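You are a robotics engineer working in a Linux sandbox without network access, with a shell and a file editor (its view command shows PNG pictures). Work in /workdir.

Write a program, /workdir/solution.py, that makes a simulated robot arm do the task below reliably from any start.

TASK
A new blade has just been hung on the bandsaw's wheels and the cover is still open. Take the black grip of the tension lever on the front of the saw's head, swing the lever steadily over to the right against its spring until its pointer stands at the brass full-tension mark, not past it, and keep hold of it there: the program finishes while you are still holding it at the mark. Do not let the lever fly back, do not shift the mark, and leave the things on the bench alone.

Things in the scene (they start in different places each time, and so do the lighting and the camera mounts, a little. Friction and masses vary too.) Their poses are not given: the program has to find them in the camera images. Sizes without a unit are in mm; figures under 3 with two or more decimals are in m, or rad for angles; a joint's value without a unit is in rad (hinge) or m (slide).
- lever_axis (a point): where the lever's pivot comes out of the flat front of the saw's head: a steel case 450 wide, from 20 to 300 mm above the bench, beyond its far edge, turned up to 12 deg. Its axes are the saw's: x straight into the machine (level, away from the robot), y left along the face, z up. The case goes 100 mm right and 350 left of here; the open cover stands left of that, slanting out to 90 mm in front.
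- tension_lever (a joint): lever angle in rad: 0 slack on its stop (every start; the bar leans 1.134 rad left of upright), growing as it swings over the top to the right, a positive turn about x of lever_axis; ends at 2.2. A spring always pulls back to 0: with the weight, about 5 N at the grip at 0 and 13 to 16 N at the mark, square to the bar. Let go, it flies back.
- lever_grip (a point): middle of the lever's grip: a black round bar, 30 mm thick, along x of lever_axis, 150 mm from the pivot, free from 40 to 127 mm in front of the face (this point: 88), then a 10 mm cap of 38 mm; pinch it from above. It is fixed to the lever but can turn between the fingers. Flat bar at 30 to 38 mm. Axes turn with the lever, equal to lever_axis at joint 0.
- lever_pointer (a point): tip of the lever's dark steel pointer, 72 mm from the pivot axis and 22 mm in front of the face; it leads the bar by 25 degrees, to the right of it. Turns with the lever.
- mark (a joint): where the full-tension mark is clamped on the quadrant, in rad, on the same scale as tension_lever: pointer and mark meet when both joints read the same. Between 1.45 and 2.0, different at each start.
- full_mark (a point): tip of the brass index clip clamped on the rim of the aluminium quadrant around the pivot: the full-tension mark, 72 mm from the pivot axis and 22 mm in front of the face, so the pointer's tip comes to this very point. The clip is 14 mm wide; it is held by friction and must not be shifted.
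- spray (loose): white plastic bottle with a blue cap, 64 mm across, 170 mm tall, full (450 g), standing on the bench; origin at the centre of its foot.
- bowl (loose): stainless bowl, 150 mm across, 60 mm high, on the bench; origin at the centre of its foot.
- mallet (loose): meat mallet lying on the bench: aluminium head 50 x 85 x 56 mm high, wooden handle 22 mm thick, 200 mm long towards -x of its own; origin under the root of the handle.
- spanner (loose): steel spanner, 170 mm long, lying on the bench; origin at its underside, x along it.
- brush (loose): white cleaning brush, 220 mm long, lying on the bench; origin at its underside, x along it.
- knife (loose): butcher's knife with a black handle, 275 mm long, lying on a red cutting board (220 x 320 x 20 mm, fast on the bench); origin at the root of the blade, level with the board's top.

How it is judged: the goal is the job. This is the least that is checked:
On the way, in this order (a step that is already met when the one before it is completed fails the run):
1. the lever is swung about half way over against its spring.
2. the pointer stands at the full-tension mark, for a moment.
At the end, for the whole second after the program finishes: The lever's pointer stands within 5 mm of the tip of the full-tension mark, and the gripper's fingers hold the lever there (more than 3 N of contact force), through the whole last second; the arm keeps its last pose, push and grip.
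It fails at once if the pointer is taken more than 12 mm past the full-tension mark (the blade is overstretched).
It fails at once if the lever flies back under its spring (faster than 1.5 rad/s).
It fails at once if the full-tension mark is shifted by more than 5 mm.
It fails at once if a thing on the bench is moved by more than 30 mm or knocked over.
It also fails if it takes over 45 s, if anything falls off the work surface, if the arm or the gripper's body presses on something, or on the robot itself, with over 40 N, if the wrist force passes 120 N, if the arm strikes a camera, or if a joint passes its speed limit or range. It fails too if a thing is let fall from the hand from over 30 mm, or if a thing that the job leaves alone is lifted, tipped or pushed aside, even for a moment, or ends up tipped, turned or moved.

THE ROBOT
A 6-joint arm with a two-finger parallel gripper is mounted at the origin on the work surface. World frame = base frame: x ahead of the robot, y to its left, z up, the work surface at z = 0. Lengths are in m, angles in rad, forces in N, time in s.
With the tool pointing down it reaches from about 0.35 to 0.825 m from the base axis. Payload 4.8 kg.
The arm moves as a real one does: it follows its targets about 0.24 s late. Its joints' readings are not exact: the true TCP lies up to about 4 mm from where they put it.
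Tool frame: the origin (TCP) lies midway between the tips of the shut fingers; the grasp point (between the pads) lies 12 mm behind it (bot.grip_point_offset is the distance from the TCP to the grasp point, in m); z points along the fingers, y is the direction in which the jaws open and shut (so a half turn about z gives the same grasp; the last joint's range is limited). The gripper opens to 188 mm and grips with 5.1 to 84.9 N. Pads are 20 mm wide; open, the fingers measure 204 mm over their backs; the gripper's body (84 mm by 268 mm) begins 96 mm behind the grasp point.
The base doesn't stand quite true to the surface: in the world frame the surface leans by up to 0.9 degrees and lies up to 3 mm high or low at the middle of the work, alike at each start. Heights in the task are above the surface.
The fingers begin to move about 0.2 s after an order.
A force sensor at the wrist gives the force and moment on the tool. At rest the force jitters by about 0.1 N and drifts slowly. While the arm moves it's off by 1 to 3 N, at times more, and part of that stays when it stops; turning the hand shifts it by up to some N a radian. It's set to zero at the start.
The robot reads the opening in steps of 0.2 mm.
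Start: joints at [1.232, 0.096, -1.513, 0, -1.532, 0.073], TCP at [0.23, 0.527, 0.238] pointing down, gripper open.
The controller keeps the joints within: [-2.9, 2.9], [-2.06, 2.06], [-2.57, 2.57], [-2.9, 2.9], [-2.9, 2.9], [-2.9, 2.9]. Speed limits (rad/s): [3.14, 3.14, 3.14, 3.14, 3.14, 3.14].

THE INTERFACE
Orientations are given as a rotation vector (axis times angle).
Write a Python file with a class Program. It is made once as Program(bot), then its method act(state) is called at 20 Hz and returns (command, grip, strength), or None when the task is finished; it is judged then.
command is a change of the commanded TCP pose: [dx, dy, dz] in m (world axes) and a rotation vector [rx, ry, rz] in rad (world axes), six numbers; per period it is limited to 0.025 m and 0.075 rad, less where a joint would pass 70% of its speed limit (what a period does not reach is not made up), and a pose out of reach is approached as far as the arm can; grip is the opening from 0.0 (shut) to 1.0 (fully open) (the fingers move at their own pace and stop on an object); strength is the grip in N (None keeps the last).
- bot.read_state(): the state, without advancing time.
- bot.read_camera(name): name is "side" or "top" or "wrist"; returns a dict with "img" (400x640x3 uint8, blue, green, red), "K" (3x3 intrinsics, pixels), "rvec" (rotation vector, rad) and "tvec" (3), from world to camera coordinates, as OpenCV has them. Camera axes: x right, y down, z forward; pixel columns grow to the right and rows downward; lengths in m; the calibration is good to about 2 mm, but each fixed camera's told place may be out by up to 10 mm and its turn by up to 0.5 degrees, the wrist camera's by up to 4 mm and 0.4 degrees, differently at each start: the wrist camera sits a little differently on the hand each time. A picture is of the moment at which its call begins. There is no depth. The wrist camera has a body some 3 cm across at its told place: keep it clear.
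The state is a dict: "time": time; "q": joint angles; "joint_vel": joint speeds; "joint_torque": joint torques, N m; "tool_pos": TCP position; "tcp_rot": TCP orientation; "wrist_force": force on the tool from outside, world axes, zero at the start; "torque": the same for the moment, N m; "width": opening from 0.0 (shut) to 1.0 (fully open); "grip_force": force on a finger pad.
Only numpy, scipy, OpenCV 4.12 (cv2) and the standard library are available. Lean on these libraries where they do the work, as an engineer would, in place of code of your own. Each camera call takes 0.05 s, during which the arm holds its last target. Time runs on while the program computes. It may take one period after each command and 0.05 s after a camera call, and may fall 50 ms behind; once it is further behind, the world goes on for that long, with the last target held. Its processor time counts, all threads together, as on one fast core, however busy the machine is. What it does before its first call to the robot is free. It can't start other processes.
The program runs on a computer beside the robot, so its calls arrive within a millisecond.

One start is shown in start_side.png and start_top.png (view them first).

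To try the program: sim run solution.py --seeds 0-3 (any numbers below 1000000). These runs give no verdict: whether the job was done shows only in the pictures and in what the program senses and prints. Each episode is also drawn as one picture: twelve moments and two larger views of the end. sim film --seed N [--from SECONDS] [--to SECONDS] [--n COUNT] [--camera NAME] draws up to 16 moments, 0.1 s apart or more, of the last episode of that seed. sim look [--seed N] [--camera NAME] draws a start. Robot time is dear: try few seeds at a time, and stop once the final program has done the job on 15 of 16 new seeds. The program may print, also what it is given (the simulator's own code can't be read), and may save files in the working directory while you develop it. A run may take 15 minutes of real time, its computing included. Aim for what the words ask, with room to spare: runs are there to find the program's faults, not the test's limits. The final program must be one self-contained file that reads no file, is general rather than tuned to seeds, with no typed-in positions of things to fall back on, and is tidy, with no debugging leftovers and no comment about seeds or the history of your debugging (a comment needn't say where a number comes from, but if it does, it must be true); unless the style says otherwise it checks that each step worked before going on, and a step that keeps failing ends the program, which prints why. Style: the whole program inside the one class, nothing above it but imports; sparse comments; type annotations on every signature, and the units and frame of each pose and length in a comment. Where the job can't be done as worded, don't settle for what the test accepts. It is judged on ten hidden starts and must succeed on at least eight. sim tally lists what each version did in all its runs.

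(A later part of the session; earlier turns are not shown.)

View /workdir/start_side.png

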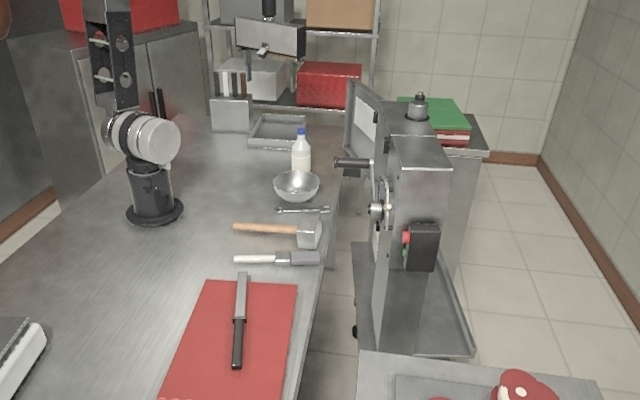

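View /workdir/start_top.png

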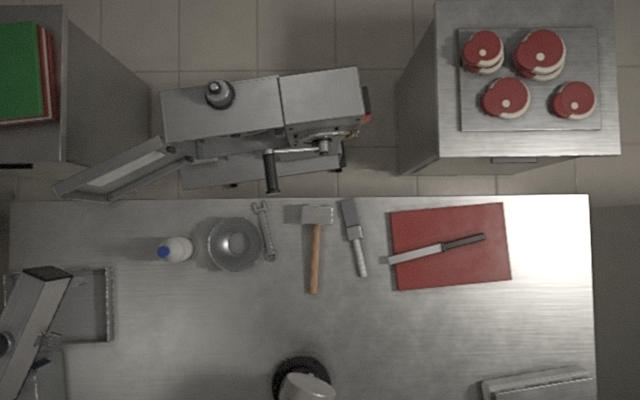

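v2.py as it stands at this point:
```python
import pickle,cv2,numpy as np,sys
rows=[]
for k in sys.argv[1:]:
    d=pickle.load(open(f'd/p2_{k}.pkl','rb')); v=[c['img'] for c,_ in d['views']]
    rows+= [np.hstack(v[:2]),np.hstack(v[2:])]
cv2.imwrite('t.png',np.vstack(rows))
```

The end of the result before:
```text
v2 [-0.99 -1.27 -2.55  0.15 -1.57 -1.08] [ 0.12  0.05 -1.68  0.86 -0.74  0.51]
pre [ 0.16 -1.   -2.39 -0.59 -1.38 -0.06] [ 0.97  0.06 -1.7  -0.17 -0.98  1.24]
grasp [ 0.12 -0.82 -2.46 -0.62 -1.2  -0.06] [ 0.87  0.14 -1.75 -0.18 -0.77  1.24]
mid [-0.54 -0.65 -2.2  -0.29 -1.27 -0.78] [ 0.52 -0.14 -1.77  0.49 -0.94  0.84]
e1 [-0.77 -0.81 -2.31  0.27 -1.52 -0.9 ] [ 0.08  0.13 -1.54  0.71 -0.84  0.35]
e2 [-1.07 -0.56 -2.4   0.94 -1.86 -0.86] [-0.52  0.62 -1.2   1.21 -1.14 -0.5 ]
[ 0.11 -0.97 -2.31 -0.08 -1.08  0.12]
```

```bash
cd /workdir; cat > solution.py <<'E'
from typing import Any, Generator, Optional

import cv2
import numpy as np
from scipy.optimize import least_squares
from scipy.spatial.transform import Rotation


class Program:
    """Swings the bandsaw's tension lever to the brass mark and holds it there.

    Lengths are in m, angles in rad, forces in N. World frame: the robot's base.
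    Saw frame: origin at the pivot on the face, x into the machine, y left, z up.
    Tool frame: origin at the TCP, z along the fingers, y across the jaws.
    """

    Order = tuple[np.ndarray, float, float]
    Steps = Generator[Order, None, Any]
    Pose = tuple[np.ndarray, Rotation]  # TCP position (m) and orientation, world frame

    class Failure(Exception):
        """A step that could not be completed."""

    PERIOD = 0.05

    # The saw (m, saw frame; angles about x, from upright to the right).
    PIVOT_HEIGHT = 0.130  # above the bench
    BAR_SLACK = -1.134
    POINTER_SLACK = BAR_SLACK + np.radians(25)
    GRIP = np.array([-0.088, 0.0, 0.150])  # with the bar upright
    GRIP_THICKNESS = 0.030
    DIAL_X = -0.022
    DIAL_RADIUS = 0.072
    MARK_RANGE = (1.45, 2.0)
    # Dark screw heads, four on the face and three on the quadrant: x, y, z, radius, thickness.
    SCREWS = np.array([
        [-0.0010, 0.0702, 0.1400, 0.005, 0.0020],
        [-0.0010, -0.0855, 0.1400, 0.005, 0.0020],
        [-0.0010, 0.0702, -0.0804, 0.005, 0.0020],
        [-0.0010, -0.0855, -0.0804, 0.005, 0.0020],
        [-0.0171, 0.0627, 0.0598, 0.004, 0.0025],
        [-0.0171, -0.0370, 0.0785, 0.004, 0.0025],
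        [-0.0171, -0.0872, 0.0036, 0.004, 0.0025],
    ])
    # Parts standing upright, as boxes: x from, x to, half width, radius from, radius to.
    POINTER = np.array([
        [-0.0232, -0.0208, 0.0070, 0.020, 0.050],
        [-0.0232, -0.0208, 0.0040, 0.050, 0.062],
        [-0.0232, -0.0208, 0.0015, 0.062, 0.072],
    ])
    CLIP = np.array([
        [-0.0230, -0.0200, 0.0015, 0.072, 0.077],
        [-0.0230, -0.0200, 0.0040, 0.077, 0.082],
        [-0.0230, -0.0080, 0.0070, 0.082, 0.099],
    ])

    # The hand.
    MAX_OPENING = 0.188
    APPROACH_OPENING = 0.085
    SQUEEZE = 35.0
    GRASP_DEPTH = 0.022  # of the grip's axis behind the TCP, along tool z
    GRASP_TILT = 0.55  # fingers slanted towards the saw, so that the camera sees the dial
    GRASP_ROLL = -0.2
    ROLL_LEAD = 0.15  # hand ahead of the bar at the mark: the fingers then hide nothing

    def __init__(self, bot: Any) -> None:
        self.bot = bot
        self.state = bot.read_state()
        self.target = self.measured_pose()
        self.opening = self.MAX_OPENING
        self.strength = self.SQUEEZE
        # Saw's position (m) and rotation vector in the world frame, then the error of the
        # wrist camera's mount as a shift (m) and a rotation vector in the camera's frame.
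        self.fit = np.zeros(12)
        self.offset = np.zeros(3)  # felt correction to the hand's path (m, world frame)
        self.force_zero = np.zeros(3)
        self.steps = self.run()

    def act(self, state: dict) -> Optional[Order]:
        self.state = state
        try:
            return next(self.steps, None)
        except self.Failure as why:
            print(f"Stopped: {why}")
            return None

    # The job

    def run(self) -> Steps:
        mark = yield from self.survey()
        yield from self.grasp()
        gap = yield from self.tension(mark)
        print(f"Holding the pointer {gap * 1000:.1f} mm short of the mark.")

    def survey(self) -> Steps:
        """Locates the saw and ends above the grip; returns the mark's lever angle."""
        start, turn = self.target
        yield from self.move((start + [0.0, -0.05, 0.12], turn), 0.9)
        views = [(yield from self.search())]
        roll = 0.5
        place = Rotation.from_euler("x", roll).apply([-0.125, 0.0, 0.165])  # saw frame
        yield from self.move(self.in_world(place, self.hand(roll, 0.66)), 1.5)
        views.append((yield from self.look()))
        yield from self.move(self.grip_pose(0.0, self.GRASP_ROLL, 0.09), 1.7)
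        views.append((yield from self.look()))

        for _ in range(2):
            self.fit, found = self.refine(views, self.fit)
        if found < 12:
            raise self.Failure(f"only {found} sightings of the saw's screws agree")
        dials = [self.dial_projection(view) for view in views]
        marks = [self.read_mark(v, p) for v, p in zip(views, dials) if p is not None]
        marks = [mark for mark in marks if mark is not None]
        if len(marks) < 2 or np.diff(sorted(marks)).min() > 0.04:
            raise self.Failure("no two pictures agree on the brass mark")
        print(f"Pivot at {self.fit[:3].round(3)} m, mark at {np.median(marks):.3f} rad.")
        return float(np.median(marks))

    def search(self) -> Steps:
        """Looks out over the bench's far edge until the saw shows; returns that view."""
        for bearing, seconds in ((0.0, 2.4), (-0.3, 1.2), (0.3, 1.8)):
            turn = Rotation.from_euler("z", bearing)
            lookout = turn.apply([0.45, 0.0, 0.32])  # world frame
            yield from self.move((lookout, turn * self.hand(0.0, 0.72)), seconds)
            view = yield from self.look()
            fit = self.find_saw(view)
            if fit is not None:
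                self.fit = fit
                return view
        raise self.Failure("the saw's head was not found")

    def grasp(self) -> Steps:
        for _ in range(2):
            self.opening = self.APPROACH_OPENING
            yield from self.wait(0.5)
            self.force_zero = self.state["wrist_force"].copy()
            yield from self.move(self.grip_pose(0.0, self.GRASP_ROLL), 1.5, force_limit=15.0)
            yield from self.wait(0.4)
            self.force_zero = self.state["wrist_force"].copy()
            self.opening = 0.0
            for strength, seconds in ((10.0, 1.6), (self.SQUEEZE, 0.7)):
                self.strength = strength
                for _ in range(round(seconds / self.PERIOD)):
                    self.give_way(self.target[1].apply([0.0, 1.0, 0.0]), 1.0)
                    yield self.order(self.grip_pose(0.0, self.GRASP_ROLL))
            if self.holding():
                return
            self.opening = self.APPROACH_OPENING
            yield from self.wait(0.8)
            self.offset[:] = 0.0
            yield from self.move(self.grip_pose(0.0, self.GRASP_ROLL, 0.09), 1.2)
        raise self.Failure("the fingers did not close on the grip")

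    def tension(self, mark: float) -> Steps:
        """Brings the pointer up to the mark by sight; returns the gap left (m)."""
        angle = mark - 0.15
        yield from self.swing(0.0, angle, mark, 5.5)
        unreadable = 0
        for _ in range(8):
            reading = self.read_dial((yield from self.look()), angle, mark)
            if reading is None:
                unreadable += 1
                if unreadable == 3:
                    raise self.Failure("the pointer cannot be seen near the mark")
                continue
            gap = reading * self.DIAL_RADIUS
            if -0.0002 <= gap <= 0.001:
                return gap
            step = reading - 0.0004 / self.DIAL_RADIUS
            step *= 0.8 if step > 0.05 else 1.0
            yield from self.swing(angle, angle + step, mark, 0.4 + 4.0 * abs(step))
            angle += step
        raise self.Failure("the pointer does not settle on the mark")

    def swing(self, start: float, end: float, mark: float, seconds: float) -> Steps:
        """Carries the grip along its arc between two lever angles."""
        # The grip turns between the fingers at first; near the mark the hand turns with it.
        knots = np.array([0.0, mark - 0.4, mark + 0.4])
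        rolls = np.r_[self.GRASP_ROLL, knots[1:] + self.BAR_SLACK + self.ROLL_LEAD]
        for share in self.ramp(seconds):
            angle = start + share * (end - start)
            if not self.holding():
                raise self.Failure("the grip is slipping from the fingers")
            if np.linalg.norm(self.force()) > 60.0:
                raise self.Failure("the lever is jammed")
            bar = self.saw_turn() * Rotation.from_euler("x", angle + self.BAR_SLACK)
            self.give_way(bar.apply([0.0, 0.0, 1.0]), 4.0)
            yield self.order(self.grip_pose(angle, np.interp(angle, knots, rolls)))

    # Motion

    def measured_pose(self) -> Pose:
        return self.state["tool_pos"].copy(), Rotation.from_rotvec(self.state["tcp_rot"])

    def force(self) -> np.ndarray:
        return self.state["wrist_force"] - self.force_zero

    def holding(self) -> bool:
        width = self.state["width"] * self.MAX_OPENING
        return abs(width - self.GRIP_THICKNESS) < 0.006 and self.state["grip_force"] > 5.0

    def saw_turn(self) -> Rotation:
        return Rotation.from_rotvec(self.fit[3:6])

    @staticmethod
    def hand(roll: float, tilt: float) -> Rotation:
        """Tool pointing down, slanted forwards by tilt, then leant to the right by roll."""
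        return Rotation.from_euler("XYX", [roll, -tilt, np.pi])

    def in_world(self, place: np.ndarray, turn: Rotation) -> Pose:
        """Converts a pose in the saw frame (m) to the world frame."""
        return self.fit[:3] + self.saw_turn().apply(place), self.saw_turn() * turn

    def grip_pose(self, angle: float, roll: float, back: float = 0.0) -> Pose:
        """Pose that holds the grip at a lever angle, drawn back (m) along tool z."""
        turn = self.hand(roll, self.GRASP_TILT)
        grip = Rotation.from_euler("x", angle + self.BAR_SLACK).apply(self.GRIP)
        place, turn = self.in_world(grip + turn.apply([0, 0, self.GRASP_DEPTH - back]), turn)
        return place + self.offset, turn

    def give_way(self, direction: np.ndarray, tolerated: float) -> None:
        """Eases the path along a world direction where the force exceeds the tolerated."""
        force = self.force() @ direction
        excess = force - np.clip(force, -tolerated, tolerated)
        self.offset += direction * np.clip(2e-5 * excess, -3e-4, 3e-4)

    def order(self, pose: Pose) -> Order:
        change = np.r_[pose[0] - self.target[0], (pose[1] * self.target[1].inv()).as_rotvec()]
        self.target = pose
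        return change, self.opening / self.MAX_OPENING, self.strength

    def ramp(self, seconds: float) -> np.ndarray:
        count = round(seconds / self.PERIOD)
        return (1 - np.cos(np.pi * np.arange(1, count + 1) / count)) / 2

    def move(self, pose: Pose, seconds: float, force_limit: float = 30.0) -> Steps:
        place, turn = self.target
        rotation = (pose[1] * turn.inv()).as_rotvec()
        for share in self.ramp(seconds):
            if np.linalg.norm(self.force()) > force_limit:
                raise self.Failure("the hand met an obstacle")
            yield self.order((place + share * (pose[0] - place),
                              Rotation.from_rotvec(share * rotation) * turn))

    def wait(self, seconds: float) -> Steps:
        for _ in range(round(seconds / self.PERIOD)):
            yield self.order(self.target)

    def look(self) -> Steps:
        """Lets the arm come to rest and returns the wrist camera's view."""
        yield from self.wait(0.6)
        if not self.holding():
            # A free hand at rest shows where the controller's target really is.
            self.target = self.measured_pose()
        view = self.bot.read_camera("wrist")
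        blue, green, red = cv2.split(view["img"].astype(np.float32))
        view["grey"] = (blue + green + red) / 3
        view["brass"] = np.clip((np.minimum(red, green) - blue) / (green + 20), 0.0, 0.25)
        return view

    # Vision

    @staticmethod
    def projection(view: dict, fit: np.ndarray) -> np.ndarray:
        """3x4 matrix from the saw frame (m) to pixels."""
        matrix = np.eye(4)
        for rotation, shift in ((fit[3:6], fit[:3]), (view["rvec"], view["tvec"]),
                                (fit[9:], fit[6:9])):
            link = np.eye(4)
            link[:3, :3] = cv2.Rodrigues(np.array(rotation, float))[0]
            link[:3, 3] = np.ravel(shift)
            matrix = link @ matrix
        return view["K"] @ matrix[:3]

    @staticmethod
    def project(matrix: np.ndarray, points: np.ndarray) -> np.ndarray:
        """Applies a projection or a homography to points."""
        scaled = points @ matrix[:, :-1].T + matrix[:, -1]
        return scaled[..., :2] / scaled[..., 2:]

    @staticmethod
    def rectify(image: np.ndarray, matrix: np.ndarray, corner: np.ndarray, step: float,
                size: tuple[int, int]) -> tuple[np.ndarray, np.ndarray]:
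        """Patch of a plane parallel to the face, and its homography to the picture.

        It starts at corner and advances by step along y and z (m, the frame of matrix).
        """
        plane = np.array([[0, step, 0, 0], [0, 0, step, 0], [*corner, 1]]).T
        homography = matrix @ plane
        patch = cv2.warpPerspective(image, homography, size, borderMode=cv2.BORDER_REPLICATE,
                                    flags=cv2.INTER_CUBIC | cv2.WARP_INVERSE_MAP)
        return patch, homography

    def find_saw(self, view: dict) -> Optional[np.ndarray]:
        """Tries pairs of dark spots as the two upper screws; returns the best fit."""
        shade = np.log(view["grey"] + 10)
        dark = cv2.GaussianBlur(shade, (0, 0), 5.0) - cv2.GaussianBlur(shade, (0, 0), 2.2)
        rows, columns = np.nonzero((dark == cv2.dilate(dark, np.ones((7, 7)))) & (dark > 0.03))
        spots = np.c_[columns, rows].astype(float)
        left, right = self.SCREWS[:2, :3]
        height = self.PIVOT_HEIGHT + left[2]
        level = self.projection(view, np.zeros(12)) @ [[1, 0, 0], [0, 1, 0], [0, 0, height],
                                                       [0, 0, 1]]
        places = self.project(np.linalg.inv(level), spots)  # world x, y
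        spans = places[:, None] - places[None]
        yaws = np.arctan2(-spans[..., 0], spans[..., 1])
        misfit = np.linalg.norm(spans, axis=2) - (left[1] - right[1])
        guesses = []
        for i, j in np.argwhere((np.abs(misfit) < 0.015) & (np.abs(yaws) < 0.3)):
            fit = np.zeros(12)
            fit[5] = yaws[i, j]
            middle = Rotation.from_rotvec(fit[3:6]).apply((left + right) / 2)
            fit[:3] = np.r_[(places[i] + places[j]) / 2, height] - middle
            expected = self.project(self.projection(view, fit), self.SCREWS[:, :3])
            misses = np.linalg.norm(expected[:, None] - spots, axis=2).min(axis=1)
            guesses.append((np.minimum(misses, 8.0).sum(), fit))
        for _, fit in sorted(guesses, key=lambda guess: guess[0])[:6]:
            for _ in range(2):
                fit, found = self.refine([view], fit)
            if found >= 5:
                return fit
        return None

    def find_screw(self, view: dict, matrix: np.ndarray,
                   screw: np.ndarray) -> Optional[np.ndarray]:
        """Pixel of a screw head close to where it is expected."""
        centre, step = screw[:3], screw[3] / 12
        expected = self.project(matrix, centre)
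        if not np.all((expected > 8) & (expected < np.array(view["grey"].shape[::-1]) - 8)):
            return None
        patch, homography = self.rectify(view["grey"], matrix, centre - [0, 46 * step, 46 * step],
                                         step, (93, 93))
        rim = self.project(matrix, centre + [screw[4] / 2, 0, 0])
        smear = self.project(np.linalg.inv(homography), rim) - 46
        grid = np.dstack(np.mgrid[-26:27, -26:27][::-1])
        along = np.clip(grid @ smear / (smear @ smear), -1, 1)
        distance = np.linalg.norm(grid - along[..., None] * smear, axis=2).astype(np.float32)
        scores = cv2.matchTemplate(patch, np.clip(distance, 10.5, 13.5), cv2.TM_CCOEFF_NORMED,
                                   mask=(distance < 18).astype(np.float32))
        _, best, _, corner = cv2.minMaxLoc(np.nan_to_num(scores, posinf=0.0, neginf=0.0))
        return self.project(homography, np.array(corner) + 26.0) if best > 0.58 else None

    def refine(self, views: list[dict], fit: np.ndarray,
               slack: Optional[np.ndarray] = None) -> tuple[np.ndarray, int]:
        """Fits saw and camera mount to the screws; also counts the sightings that agree.

        With slack, the fit is held to within about that much of the one given.
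        """
        sightings = []
        for view in views:
            matrix = self.projection(view, fit)
            pixels = [self.find_screw(view, matrix, screw) for screw in self.SCREWS]
            seen = [i for i, pixel in enumerate(pixels) if pixel is not None]
            if seen:
                sightings.append((view, self.SCREWS[seen, :3], np.array([pixels[i] for i in seen])))
        if not sightings:
            return fit, 0
        prior = fit.copy()
        if slack is None:
            prior[[2, 3, 4]] = self.PIVOT_HEIGHT, 0.0, 0.0
            prior[6:] = 0.0
            slack = np.array([1, 1, 0.005, 0.01, 0.01, 1] + [0.002] * 3 + [0.004] * 3)

        def misses(trial: np.ndarray) -> np.ndarray:
            return np.vstack([self.project(self.projection(view, trial), points) - pixels
                              for view, points, pixels in sightings])

        fit = least_squares(lambda trial: np.r_[misses(trial).ravel() / 0.4, (trial - prior) / slack],
                            fit, loss="soft_l1", x_scale=0.01, max_nfev=30, ftol=1e-4).x
        return fit, int(np.sum(np.linalg.norm(misses(fit), axis=1) < 1.5))

    def dial_projection(self, view: dict) -> Optional[np.ndarray]:
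        """The view's projection, trimmed on the screws it shows."""
        fit, found = self.refine([view], self.fit, np.full(12, 0.001))
        return self.projection(view, fit) if found >= 2 else None

    def match_part(self, image: np.ndarray, matrix: np.ndarray, boxes: np.ndarray,
                   radii: tuple[float, float], width: float,
                   angles: np.ndarray) -> tuple[float, float]:
        """Lever angle at which a part's outline best fits the bright shape, and the score.

        The comparison covers a strip of the dial's plane given by radii and width (m).
        """
        step = 0.0004
        size = (round(width / step), round((radii[1] - radii[0]) / step))
        corner = np.array([self.DIAL_X, -width / 2, radii[0]])
        corners = [np.array([[x, y, z] for x in box[:2] for y in (-box[2], box[2])
                             for z in box[3:]]) for box in boxes]
        scores = []
        for angle in angles:
            turn = np.eye(4)
            turn[:3, :3] = Rotation.from_euler("x", angle + self.POINTER_SLACK).as_matrix()
            patch, homography = self.rectify(image, matrix @ turn, corner, step, size)
            to_patch = np.linalg.solve(homography, matrix @ turn)
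            outline = np.zeros_like(patch)
            for points in corners:
                hull = cv2.convexHull(np.rint(self.project(to_patch, points) * 16).astype(np.int32))
                cv2.fillConvexPoly(outline, hull, 1.0, shift=4)
            outline = cv2.GaussianBlur(outline, (0, 0), 1.5)
            scores.append(cv2.matchTemplate(patch, outline, cv2.TM_CCOEFF_NORMED).item())
        best = int(np.argmax(scores))
        if best in (0, len(angles) - 1):
            return float(angles[best]), 0.0
        curve = np.polyfit(angles[best - 1:best + 2], scores[best - 1:best + 2], 2)
        return float(-curve[1] / (2 * curve[0])), scores[best]

    def read_mark(self, view: dict, matrix: np.ndarray) -> Optional[float]:
        angles = np.arange(self.MARK_RANGE[0] - 0.08, self.MARK_RANGE[1] + 0.08, 0.01)
        angle, score = self.match_part(view["brass"], matrix, self.CLIP, (0.068, 0.098), 0.05, angles)
        return angle if score > 0.55 else None

    def read_pointer(self, view: dict, matrix: np.ndarray, expected: float) -> Optional[float]:
        angles = expected + np.arange(-0.2, 0.2, 0.01)
        darkness = -np.log(view["grey"] + 10)
        angle, score = self.match_part(darkness, matrix, self.POINTER, (0.046, 0.070), 0.022, angles)
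        return angle if score > 0.5 else None

    def read_dial(self, view: dict, angle: float, mark: float) -> Optional[float]:
        """Angle by which the pointer, expected near angle, is short of the mark."""
        matrix = self.dial_projection(view)
        if matrix is None:
            return None
        pointer, clip = self.read_pointer(view, matrix, angle), self.read_mark(view, matrix)
        if pointer is None or clip is None or abs(clip - mark) > 0.05:
            return None
        return clip - pointer
E
cat > devtail.py <<'E'

import pickle, time
Base = Program
class Program(Base):
    def __init__(s, bot):
        s.views=[]; s.log=[]; s.notes=[]
        s.tag='%04d'%(int(abs(bot.read_camera('top')['tvec'].sum())*1e6)%10000)
        print('tag',s.tag)
        super().__init__(bot)
    def look(s):
        v=yield from super().look(); s.views.append(({k:v[k] for k in('img','K','rvec','tvec')},s.state)); return v
    def match_part(s,im,m,b,*a):
        r=super().match_part(im,m,b,*a); print('  t=%.1f'%s.state['time'],'clip' if b is s.CLIP else 'ptr','%.3f %.2f'%r); return r
    def refine(s,v,f,sl=None):
        r=super().refine(v,f,sl); s.notes.append(r[1]); return r
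    def act(s,st):
        r=super().act(st); s.log.append((st,s.target[0].copy(),s.offset.copy(),s.force_zero.copy()))
        if r is None:
            print('found',s.notes,'fit',(s.fit*1e3).round(1),'offset',(s.offset*1e3).round(1))
            pickle.dump(dict(views=s.views,log=s.log,fit=s.fit),open(f'd/run_{s.tag}.pkl','wb'))
        return r
E
cat solution.py devtail.py > dev.py
cat > off.py <<'E'
import pickle,numpy as np,cv2,time
from solution import Program
class B:
    def read_state(s): return dict(tool_pos=np.zeros(3),tcp_rot=np.zeros(3))
def prep(view):
    b,g,r=cv2.split(view['img'].astype('f')); view['grey']=(b+g+r)/3; view['brass']=np.clip((np.minimum(r,g)-b)/(g+20),0,.25); return view
P=Program(B())
np.set_printoptions(precision=1,suppress=True,linewidth=160)
if __name__=='__main__':
  for k in (0,1):
    for v,_ in pickle.load(open(f'd/p2_{k}.pkl','rb'))['views']:
        prep(v); t=time.time(); f=P.find_saw(v); t=time.time()-t
        if f is None: print(None); continue
        P.fit=f; m=P.dial_projection(v); print(f[:6]*1e3,round(t,2),P.read_mark(v,m),P.read_pointer(v,m,0))
E
python3 off.py
```

```text
[589.2 -92.7 128.9  -1.6  -0.   31.2] 0.8 1.482249618327747 0.0045603995530766285
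[588.9 -92.6 129.6  -2.1  -0.7  30.8] 0.74 1.4988349225419968 -0.004449899571635485
[589.1 -92.8 129.8  -3.   -1.5  30.5] 0.72 1.5032725896106909 -0.0004635306669362952
[588.5 -92.9 130.2  -2.8   0.2  30.9] 0.79 1.4977120744870283 0.008292297662157458
[ 612.4  -85.4  128.3   -0.7   -1.  -192.7] 0.73 1.8715098939410688 0.0050769729184065955
[ 613.1  -85.6  127.7   -1.7   -1.7 -192.1] 0.58 1.894420840089791 0.0011557211616417794
[ 613.7  -85.9  127.7   -4.1   -1.6 -192.5] 0.66 1.8878871576541962 0.002099281108145668
[ 612.3  -85.9  128.3   -1.7   -0.1 -189.3] 0.63 1.8889608718440634 0.011362530851233095
```

```bash
cd /workdir; sim run dev.py --seeds 0,3
```

```text
seed 0: ran (22.72 s, 0.77 s of it while the program computed)
  peaks (forces smoothed over 0.04 s; joint_speed as a share of its limit): {'wrist_N': 29.46, 'joint_speed': 0.52}
  printed:
    tag 6040
      t=8.9 clip 1.892 0.86
      t=8.9 clip 1.893 0.94
      t=8.9 clip 1.887 0.90
    Pivot at [ 0.61  -0.087  0.13 ] m, mark at 1.892 rad.
      t=20.0 ptr 1.806 0.38
      t=20.0 clip 1.895 0.94
      t=20.7 ptr 1.802 0.44
      t=20.7 clip 1.895 0.94
      t=21.3 ptr 1.805 0.43
      t=21.3 clip 1.895 0.94
    Stopped: the pointer cannot be seen near the mark
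    found [7, 7, 20, 20, 7, 6, 7, 4, 4, 4] fit [ 6.100e+02 -8.700e+01  1.302e+02 -4.300e+00 -3.000e-01 -1.924e+02
     -2.000e-01 -4.000e-01  3.500e+00  1.400e+00 -2.900e+00  9.000e-01] offset [0.1 0.6 7.6]
seed 3: ran (22.94 s, 0.99 s of it while the program computed)
  peaks (forces smoothed over 0.04 s; joint_speed as a share of its limit): {'wrist_N': 24.74, 'joint_speed': 0.52}
  printed:
    tag 1446
      t=9.1 clip 1.491 0.88
      t=9.1 clip 1.506 0.95
      t=9.1 clip 1.464 0.91
    Pivot at [ 0.589 -0.093  0.13 ] m, mark at 1.491 rad.
      t=20.2 ptr 1.425 0.39
      t=20.2 clip 1.499 0.93
      t=20.9 ptr 1.428 0.38
      t=20.9 clip 1.498 0.93
      t=21.5 ptr 1.430 0.37
      t=21.5 clip 1.498 0.93
    Stopped: the pointer cannot be seen near the mark
    found [7, 7, 20, 20, 7, 6, 7, 4, 4, 4] fit [ 5.886e+02 -9.350e+01  1.299e+02 -6.600e+00  2.000e-01  3.400e+01
      1.000e-01 -0.000e+00  8.000e-01  7.000e-01 -2.100e+00  5.200e+00] offset [-0.1  3.9 12.7]
seed 0 drawn, picture: /workdir/pics/film_10_0.png
seed 3 drawn, picture: /workdir/pics/film_10_3.png
2 run
```

```bash
cd /workdir; cat > show.py <<'E'
import pickle,sys,cv2,numpy as np
from scipy.spatial.transform import Rotation as R
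np.set_printoptions(precision=1,suppress=True,linewidth=160)
ims=[]
for t in sys.argv[1:]:
    d=pickle.load(open(f'd/run_{t}.pkl','rb'))
    ims.append(np.hstack([d['views'][2][0]['img'],d['views'][-1][0]['img']]))
    ims.append(cv2.resize(d['views'][-1][0]['img'][100:300,180:500],None,fx=4,fy=4,interpolation=cv2.INTER_CUBIC)[100:600])
    for st,tp,off,fz in d['log'][::6]:
        if st['time']>10.5:
            r=R.from_rotvec(st['tcp_rot']); print('%.1f'%st['time'],'w %.1f g %.1f'%(st['width']*188,st['grip_force']),'Fw',st['wrist_force']-fz,'Ft',r.inv().apply(st['wrist_force']-fz),'off',off*1e3,'lag',(tp-st['tool_pos'])*1e3)
cv2.imwrite('t.png',np.vstack(ims))
E
python3 show.py 6040 1446
```

View /workdir/t.png

View /workdir/pics/film_10_0.png

```text
10.5 w 84.9 g 0.0 Fw [ 0.1 -0.4  0.5] Ft [ 0.4  0.5 -0.3] off [0. 0. 0.] lag [ 10.6  -7.4 -20.7]
10.8 w 84.9 g 0.0 Fw [-0.4 -0.8  0.2] Ft [-0.1  0.9 -0.2] off [0. 0. 0.] lag [  9.6  -6.2 -18. ]
11.1 w 84.9 g 0.0 Fw [ 0.  -0.7 -0.6] Ft [-0.2  0.5  0.7] off [0. 0. 0.] lag [ 4.7 -3.1 -9. ]
11.4 w 84.9 g 0.0 Fw [ 0.1 -0.2 -0.4] Ft [-0.1  0.1  0.5] off [0. 0. 0.] lag [ 0.5 -0.4 -1.3]
11.7 w 84.9 g 0.0 Fw [0.1 0.  0.1] Ft [ 0.2 -0.  -0.1] off [0. 0. 0.] lag [-0.2 -0.1 -0.3]
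12.0 w 47.0 g 0.0 Fw [ 0.3 -0.1 -0.1] Ft [0.2 0.  0.3] off [0. 0. 0.] lag [-0.2 -0.1 -0.2]
12.3 w 29.7 g 10.0 Fw [-3.1  5.9 -0.2] Ft [-3.  -5.1 -2.9] off [ 0.1  0.4 -0.1] lag [-0.8 -1.2 -0.1]
12.6 w 29.7 g 10.0 Fw [-4.6  6.8  2.2] Ft [-3.2 -5.2 -5.8] off [ 0.2  0.9 -0.2] lag [-0.8 -0.8 -0.1]
12.9 w 29.7 g 9.9 Fw [-6.   7.4  4.3] Ft [-3.3 -5.2 -8.5] off [ 0.3  1.4 -0.3] lag [-0.7 -0.3 -0.1]
13.2 w 29.7 g 9.9 Fw [-7.2  8.2  6.6] Ft [ -3.3  -5.2 -11.2] off [ 0.4  1.9 -0.4] lag [-0.6  0.2 -0.1]
13.5 w 29.5 g 34.9 Fw [-6.2  6.6  7.8] Ft [ -1.6  -3.6 -11.2] off [ 0.4  2.2 -0.5] lag [-0.5  0.5 -0.1]
13.8 w 29.5 g 34.9 Fw [-6.3  6.2  8.5] Ft [ -1.4  -3.1 -11.7] off [ 0.5  2.5 -0.5] lag [-0.4  0.7 -0.1]
14.1 w 29.5 g 34.9 Fw [-6.   6.1  8.8] Ft [ -1.   -3.  -11.9] off [ 0.6  2.9 -0.4] lag [-0.5  0.6  1.3]
14.4 w 29.5 g 34.9 Fw [-3.4  4.3  7.6] Ft [ 0.8 -2.  -9.1] off [ 0.6  3.3 -0.2] lag [-0.7 -0.9  6. ]
14.7 w 29.5 g 35.0 Fw [ 5.3  0.4 -5.3] Ft [ 1.8 -2.3  6.9] off [ 0.6  3.3 -0.1] lag [-1.2 -3.7 10.8]
15.0 w 29.5 g 34.9 Fw [ 11.2   0.4 -10.4] Ft [ 4.1 -4.  14.1] off [ 0.6  3.3 -0.1] lag [-1.6 -6.5 13.6]
15.3 w 29.5 g 35.0 Fw [ 11.    3.7 -11.2] Ft [ 3.1 -6.9 14.3] off [ 0.6  3.3 -0.1] lag [-2.2 -9.9 15.4]
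15.6 w 29.5 g 35.0 Fw [11.6  6.6 -9.2] Ft [ 4.  -9.2 12.7] off [ 0.6  3.3 -0.1] lag [ -2.9 -13.8  15.9]
15.9 w 29.5 g 35.0 Fw [ 9.6 10.7 -7.4] Ft [  2.3 -12.4  10.2] off [ 0.6  3.3 -0.1] lag [ -3.8 -17.9  14.9]
16.2 w 29.5 g 35.0 Fw [ 7.1 12.9 -3.6] Ft [  1.4 -13.7   6.3] off [ 0.6  3.3 -0.1] lag [ -4.6 -21.9  12.5]
16.5 w 29.5 g 34.9 Fw [ 1.8 18.3  2. ] Ft [ -1.9 -18.4  -0.4] off [0.7 3.4 0. ] lag [ -5.4 -25.8   9.3]
16.8 w 29.5 g 35.1 Fw [ 2.6 19.2  7.2] Ft [  0.6 -20.4  -3.1] off [0.7 3.5 0.6] lag [ -5.7 -27.5   4.6]
17.1 w 29.5 g 35.1 Fw [ 3.8 18.5 10.3] Ft [  2.6 -21.1  -3.8] off [0.7 3.6 1.4] lag [ -5.7 -28.1  -0.3]
17.4 w 29.5 g 35.1 Fw [ 3.7 16.9  9.7] Ft [  2.  -19.6  -2.4] off [0.7 3.6 1.8] lag [ -5.5 -27.2  -5.6]
17.7 w 29.5 g 35.1 Fw [-1.3 17.3 15.5] Ft [  0.1 -21.6  -8.6] off [0.7 3.4 2.4] lag [ -5.3 -26.5  -9.9]
18.0 w 29.5 g 35.1 Fw [-1.9 16.3 17. ] Ft [  0.1 -21.7  -9.3] off [0.6 3.2 3.2] lag [ -4.8 -24.2 -13.3]
18.3 w 29.5 g 35.2 Fw [-3.1 14.3 19.9] Ft [  0.7 -21.8 -11.6] off [0.6 2.9 3.9] lag [ -4.2 -21.  -15.1]
18.6 w 29.5 g 35.2 Fw [-5.  14.  21.1] Ft [ -1.2 -22.7 -12.1] off [0.5 2.4 4.9] lag [ -3.5 -18.  -15.2]
18.9 w 29.5 g 35.2 Fw [-6.3 11.4 23.9] Ft [ -0.6 -23.  -14.5] off [0.3 1.8 5.8] lag [ -2.9 -14.8 -14.1]
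19.2 w 29.5 g 35.1 Fw [-9.4 10.6 26.5] Ft [ -2.3 -24.4 -17.5] off [0.2 1.  7. ] lag [ -2.3 -11.8 -11.7]
19.5 w 29.5 g 35.1 Fw [-4.8 11.  21.8] Ft [ -1.  -22.4 -11. ] off [0.1 0.6 7.6] lag [-1.7 -9.2 -9.9]
19.8 w 29.5 g 35.1 Fw [-3.3 11.9 20.6] Ft [ -0.8 -22.3  -8.7] off [0.1 0.6 7.6] lag [-1.6 -8.6 -9.6]
20.2 w 29.5 g 35.1 Fw [-3.2 12.  20.5] Ft [ -0.9 -22.3  -8.7] off [0.1 0.6 7.6] lag [-1.6 -8.6 -9.6]
20.5 w 29.5 g 35.1 Fw [-3.3 11.9 20.5] Ft [ -0.9 -22.3  -8.7] off [0.1 0.6 7.6] lag [-1.6 -8.6 -9.6]
20.8 w 29.5 g 35.1 Fw [-3.4 11.9 20.5] Ft [ -1.  -22.3  -8.8] off [0.1 0.6 7.6] lag [-1.6 -8.6 -9.6]
21.1 w 29.5 g 35.1 Fw [-3.3 11.8 20.6] Ft [ -0.8 -22.3  -8.9] off [0.1 0.6 7.6] lag [-1.6 -8.6 -9.6]
10.7 w 84.9 g 0.0 Fw [ 0.9  0.1 -0.8] Ft [ 0.3 -0.2  1.1] off [0. 0. 0.] lag [ 11.9  -4.4 -22.3]
11.0 w 84.9 g 0.0 Fw [-0.2 -0.2  0.3] Ft [-0.   0.2 -0.3] off [0. 0. 0.] lag [ 10.7  -3.8 -19.4]
11.3 w 84.9 g 0.0 Fw [-0.1  0.  -0.7] Ft [-0.4 -0.1  0.5] off [0. 0. 0.] lag [  5.   -1.8 -10.3]
11.6 w 84.9 g 0.0 Fw [ 0.1  0.2 -0.3] Ft [-0.  -0.2  0.3] off [0. 0. 0.] lag [ 0.1 -0.3 -2.6]
11.9 w 84.9 g 0.0 Fw [0.1 0.1 0.1] Ft [ 0.1 -0.1 -0. ] off [0. 0. 0.] lag [-0.6 -0.1 -1.5]
12.2 w 47.0 g 0.0 Fw [0.  0.1 0.1] Ft [ 0.1 -0.1 -0.1] off [0. 0. 0.] lag [-0.7 -0.1 -1.4]
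12.5 w 29.7 g 10.0 Fw [-1.9  2.1  0.4] Ft [-1.1 -2.  -1.7] off [-0.   0.1 -0. ] lag [-0.7 -0.3 -1.3]
12.8 w 29.7 g 10.0 Fw [-1.8  2.2  0.4] Ft [-1.  -2.1 -1.6] off [-0.   0.2 -0. ] lag [-0.7 -0.2 -1.4]
13.1 w 29.7 g 10.0 Fw [-1.9  2.1  0.3] Ft [-1.2 -2.1 -1.6] off [-0.   0.4 -0.1] lag [-0.7 -0.  -1.4]
13.4 w 29.7 g 10.0 Fw [-5.1  3.6  2.8] Ft [-2.4 -3.1 -5.6] off [-0.   0.6 -0.1] lag [-0.7  0.2 -1.3]
13.7 w 29.5 g 35.0 Fw [-5.6  3.8  3.4] Ft [-2.5 -3.2 -6.4] off [-0.   0.8 -0.2] lag [-0.7  0.4 -1.4]
14.0 w 29.5 g 35.0 Fw [-6.7  4.2  4.1] Ft [-3.  -3.5 -7.7] off [-0.   1.1 -0.2] lag [-0.8  0.7 -1.4]
14.3 w 29.5 g 35.0 Fw [-7.2  4.5  4.5] Ft [-3.1 -3.7 -8.3] off [-0.   1.3 -0.1] lag [-0.8  0.5 -0.4]
14.6 w 29.5 g 35.0 Fw [-7.1  4.5  4.5] Ft [-3.1 -3.7 -8.2] off [-0.1  1.6 -0. ] lag [-0.7 -0.8  3.2]
14.9 w 29.5 g 35.1 Fw [ 0.8  6.1 -0.7] Ft [ 1.1 -6.1  0.1] off [-0.1  1.8  0.1] lag [-0.5 -3.4  8.9]
15.2 w 29.5 g 35.0 Fw [ 3.1  5.9 -5.6] Ft [ 0.5 -6.7  5.5] off [-0.1  1.8  0.1] lag [-0.4 -6.3 13.1]
15.5 w 29.5 g 35.0 Fw [ 4.9  9.  -9.8] Ft [  0.1 -10.3   9.7] off [-0.1  1.8  0.1] lag [-0.3 -9.8 16.2]
15.8 w 29.5 g 34.9 Fw [ 0.5 12.1 -6. ] Ft [ -1.4 -12.8   4.2] off [-0.1  1.9  0.1] lag [ -0.2 -12.9  16.8]
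16.1 w 29.5 g 34.9 Fw [-2.1 16.2 -2.6] Ft [ -1.7 -16.5  -0.1] off [-0.1  2.1  0.4] lag [ -0.1 -16.   16.6]
16.4 w 29.5 g 34.8 Fw [-3.8 19.4  1.6] Ft [ -1.1 -19.3  -4.2] off [-0.1  2.7  1.1] lag [ -0.  -18.7  15.5]
16.7 w 29.5 g 35.1 Fw [-4.7 21.2  5.7] Ft [  0.1 -21.1  -7.7] off [-0.1  3.3  2.2] lag [  0.1 -21.   13.8]
17.0 w 29.5 g 35.1 Fw [-2.9 19.8  5.2] Ft [  1.  -19.8  -5.7] off [-0.1  3.8  3.3] lag [  0.1 -21.9  10.4]
17.3 w 29.5 g 35.1 Fw [-5.5 20.4  8.4] Ft [  0.  -20.8  -9.3] off [-0.1  4.2  4.3] lag [  0.2 -22.8   7.3]
17.6 w 29.5 g 35.1 Fw [-7.5 20.5 10.8] Ft [ -0.7 -21.3 -11.8] off [-0.1  4.5  5.5] lag [  0.2 -22.9   4.2]
17.9 w 29.5 g 35.1 Fw [-6.4 20.  11.7] Ft [  0.4 -21.1 -11.5] off [-0.2  4.6  6.7] lag [  0.3 -22.    1. ]
18.2 w 29.5 g 35.1 Fw [-6.1 18.8 13.2] Ft [  1.2 -20.4 -12.2] off [-0.2  4.6  7.8] lag [  0.2 -20.   -1.4]
18.5 w 29.5 g 35.1 Fw [-4.7 18.2 14.1] Ft [  2.1 -20.6 -11.1] off [-0.2  4.6  8.8] lag [  0.2 -18.   -2.5]
18.8 w 29.5 g 35.1 Fw [-6.  16.5 15.1] Ft [  0.9 -19.9 -11.7] off [-0.1  4.5  9.7] lag [  0.2 -15.8  -3. ]
19.1 w 29.5 g 35.1 Fw [-7.3 15.4 16.7] Ft [  0.1 -20.  -13. ] off [-0.1  4.3 10.8] lag [  0.2 -13.3  -2.6]
19.4 w 29.5 g 35.1 Fw [-8.5 14.4 18.5] Ft [ -0.3 -20.1 -14.8] off [-0.1  4.  12.1] lag [  0.1 -10.8  -1.6]
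19.7 w 29.5 g 35.0 Fw [-4.9 14.9 14.7] Ft [  0.7 -19.3  -9.4] off [-0.1  3.9 12.7] lag [ 0.1 -8.6 -1. ]
20.0 w 29.5 g 35.0 Fw [-4.  15.3 13.7] Ft [  0.8 -19.3  -8.1] off [-0.1  3.9 12.7] lag [ 0.1 -8.2 -1. ]
20.4 w 29.5 g 35.0 Fw [-4.1 15.2 13.5] Ft [  0.7 -19.2  -8. ] off [-0.1  3.9 12.7] lag [ 0.1 -8.2 -1. ]
20.7 w 29.5 g 35.0 Fw [-4.1 15.2 13.6] Ft [  0.7 -19.2  -8. ] off [-0.1  3.9 12.7] lag [ 0.1 -8.2 -1. ]
21.0 w 29.5 g 35.0 Fw [-4.1 15.3 13.5] Ft [  0.7 -19.2  -7.9] off [-0.1  3.9 12.7] lag [ 0.1 -8.2 -1. ]
21.3 w 29.5 g 35.0 Fw [-4.  15.1 13.6] Ft [  0.9 -19.1  -8. ] off [-0.1  3.9 12.7] lag [ 0.1 -8.2 -1. ]
```

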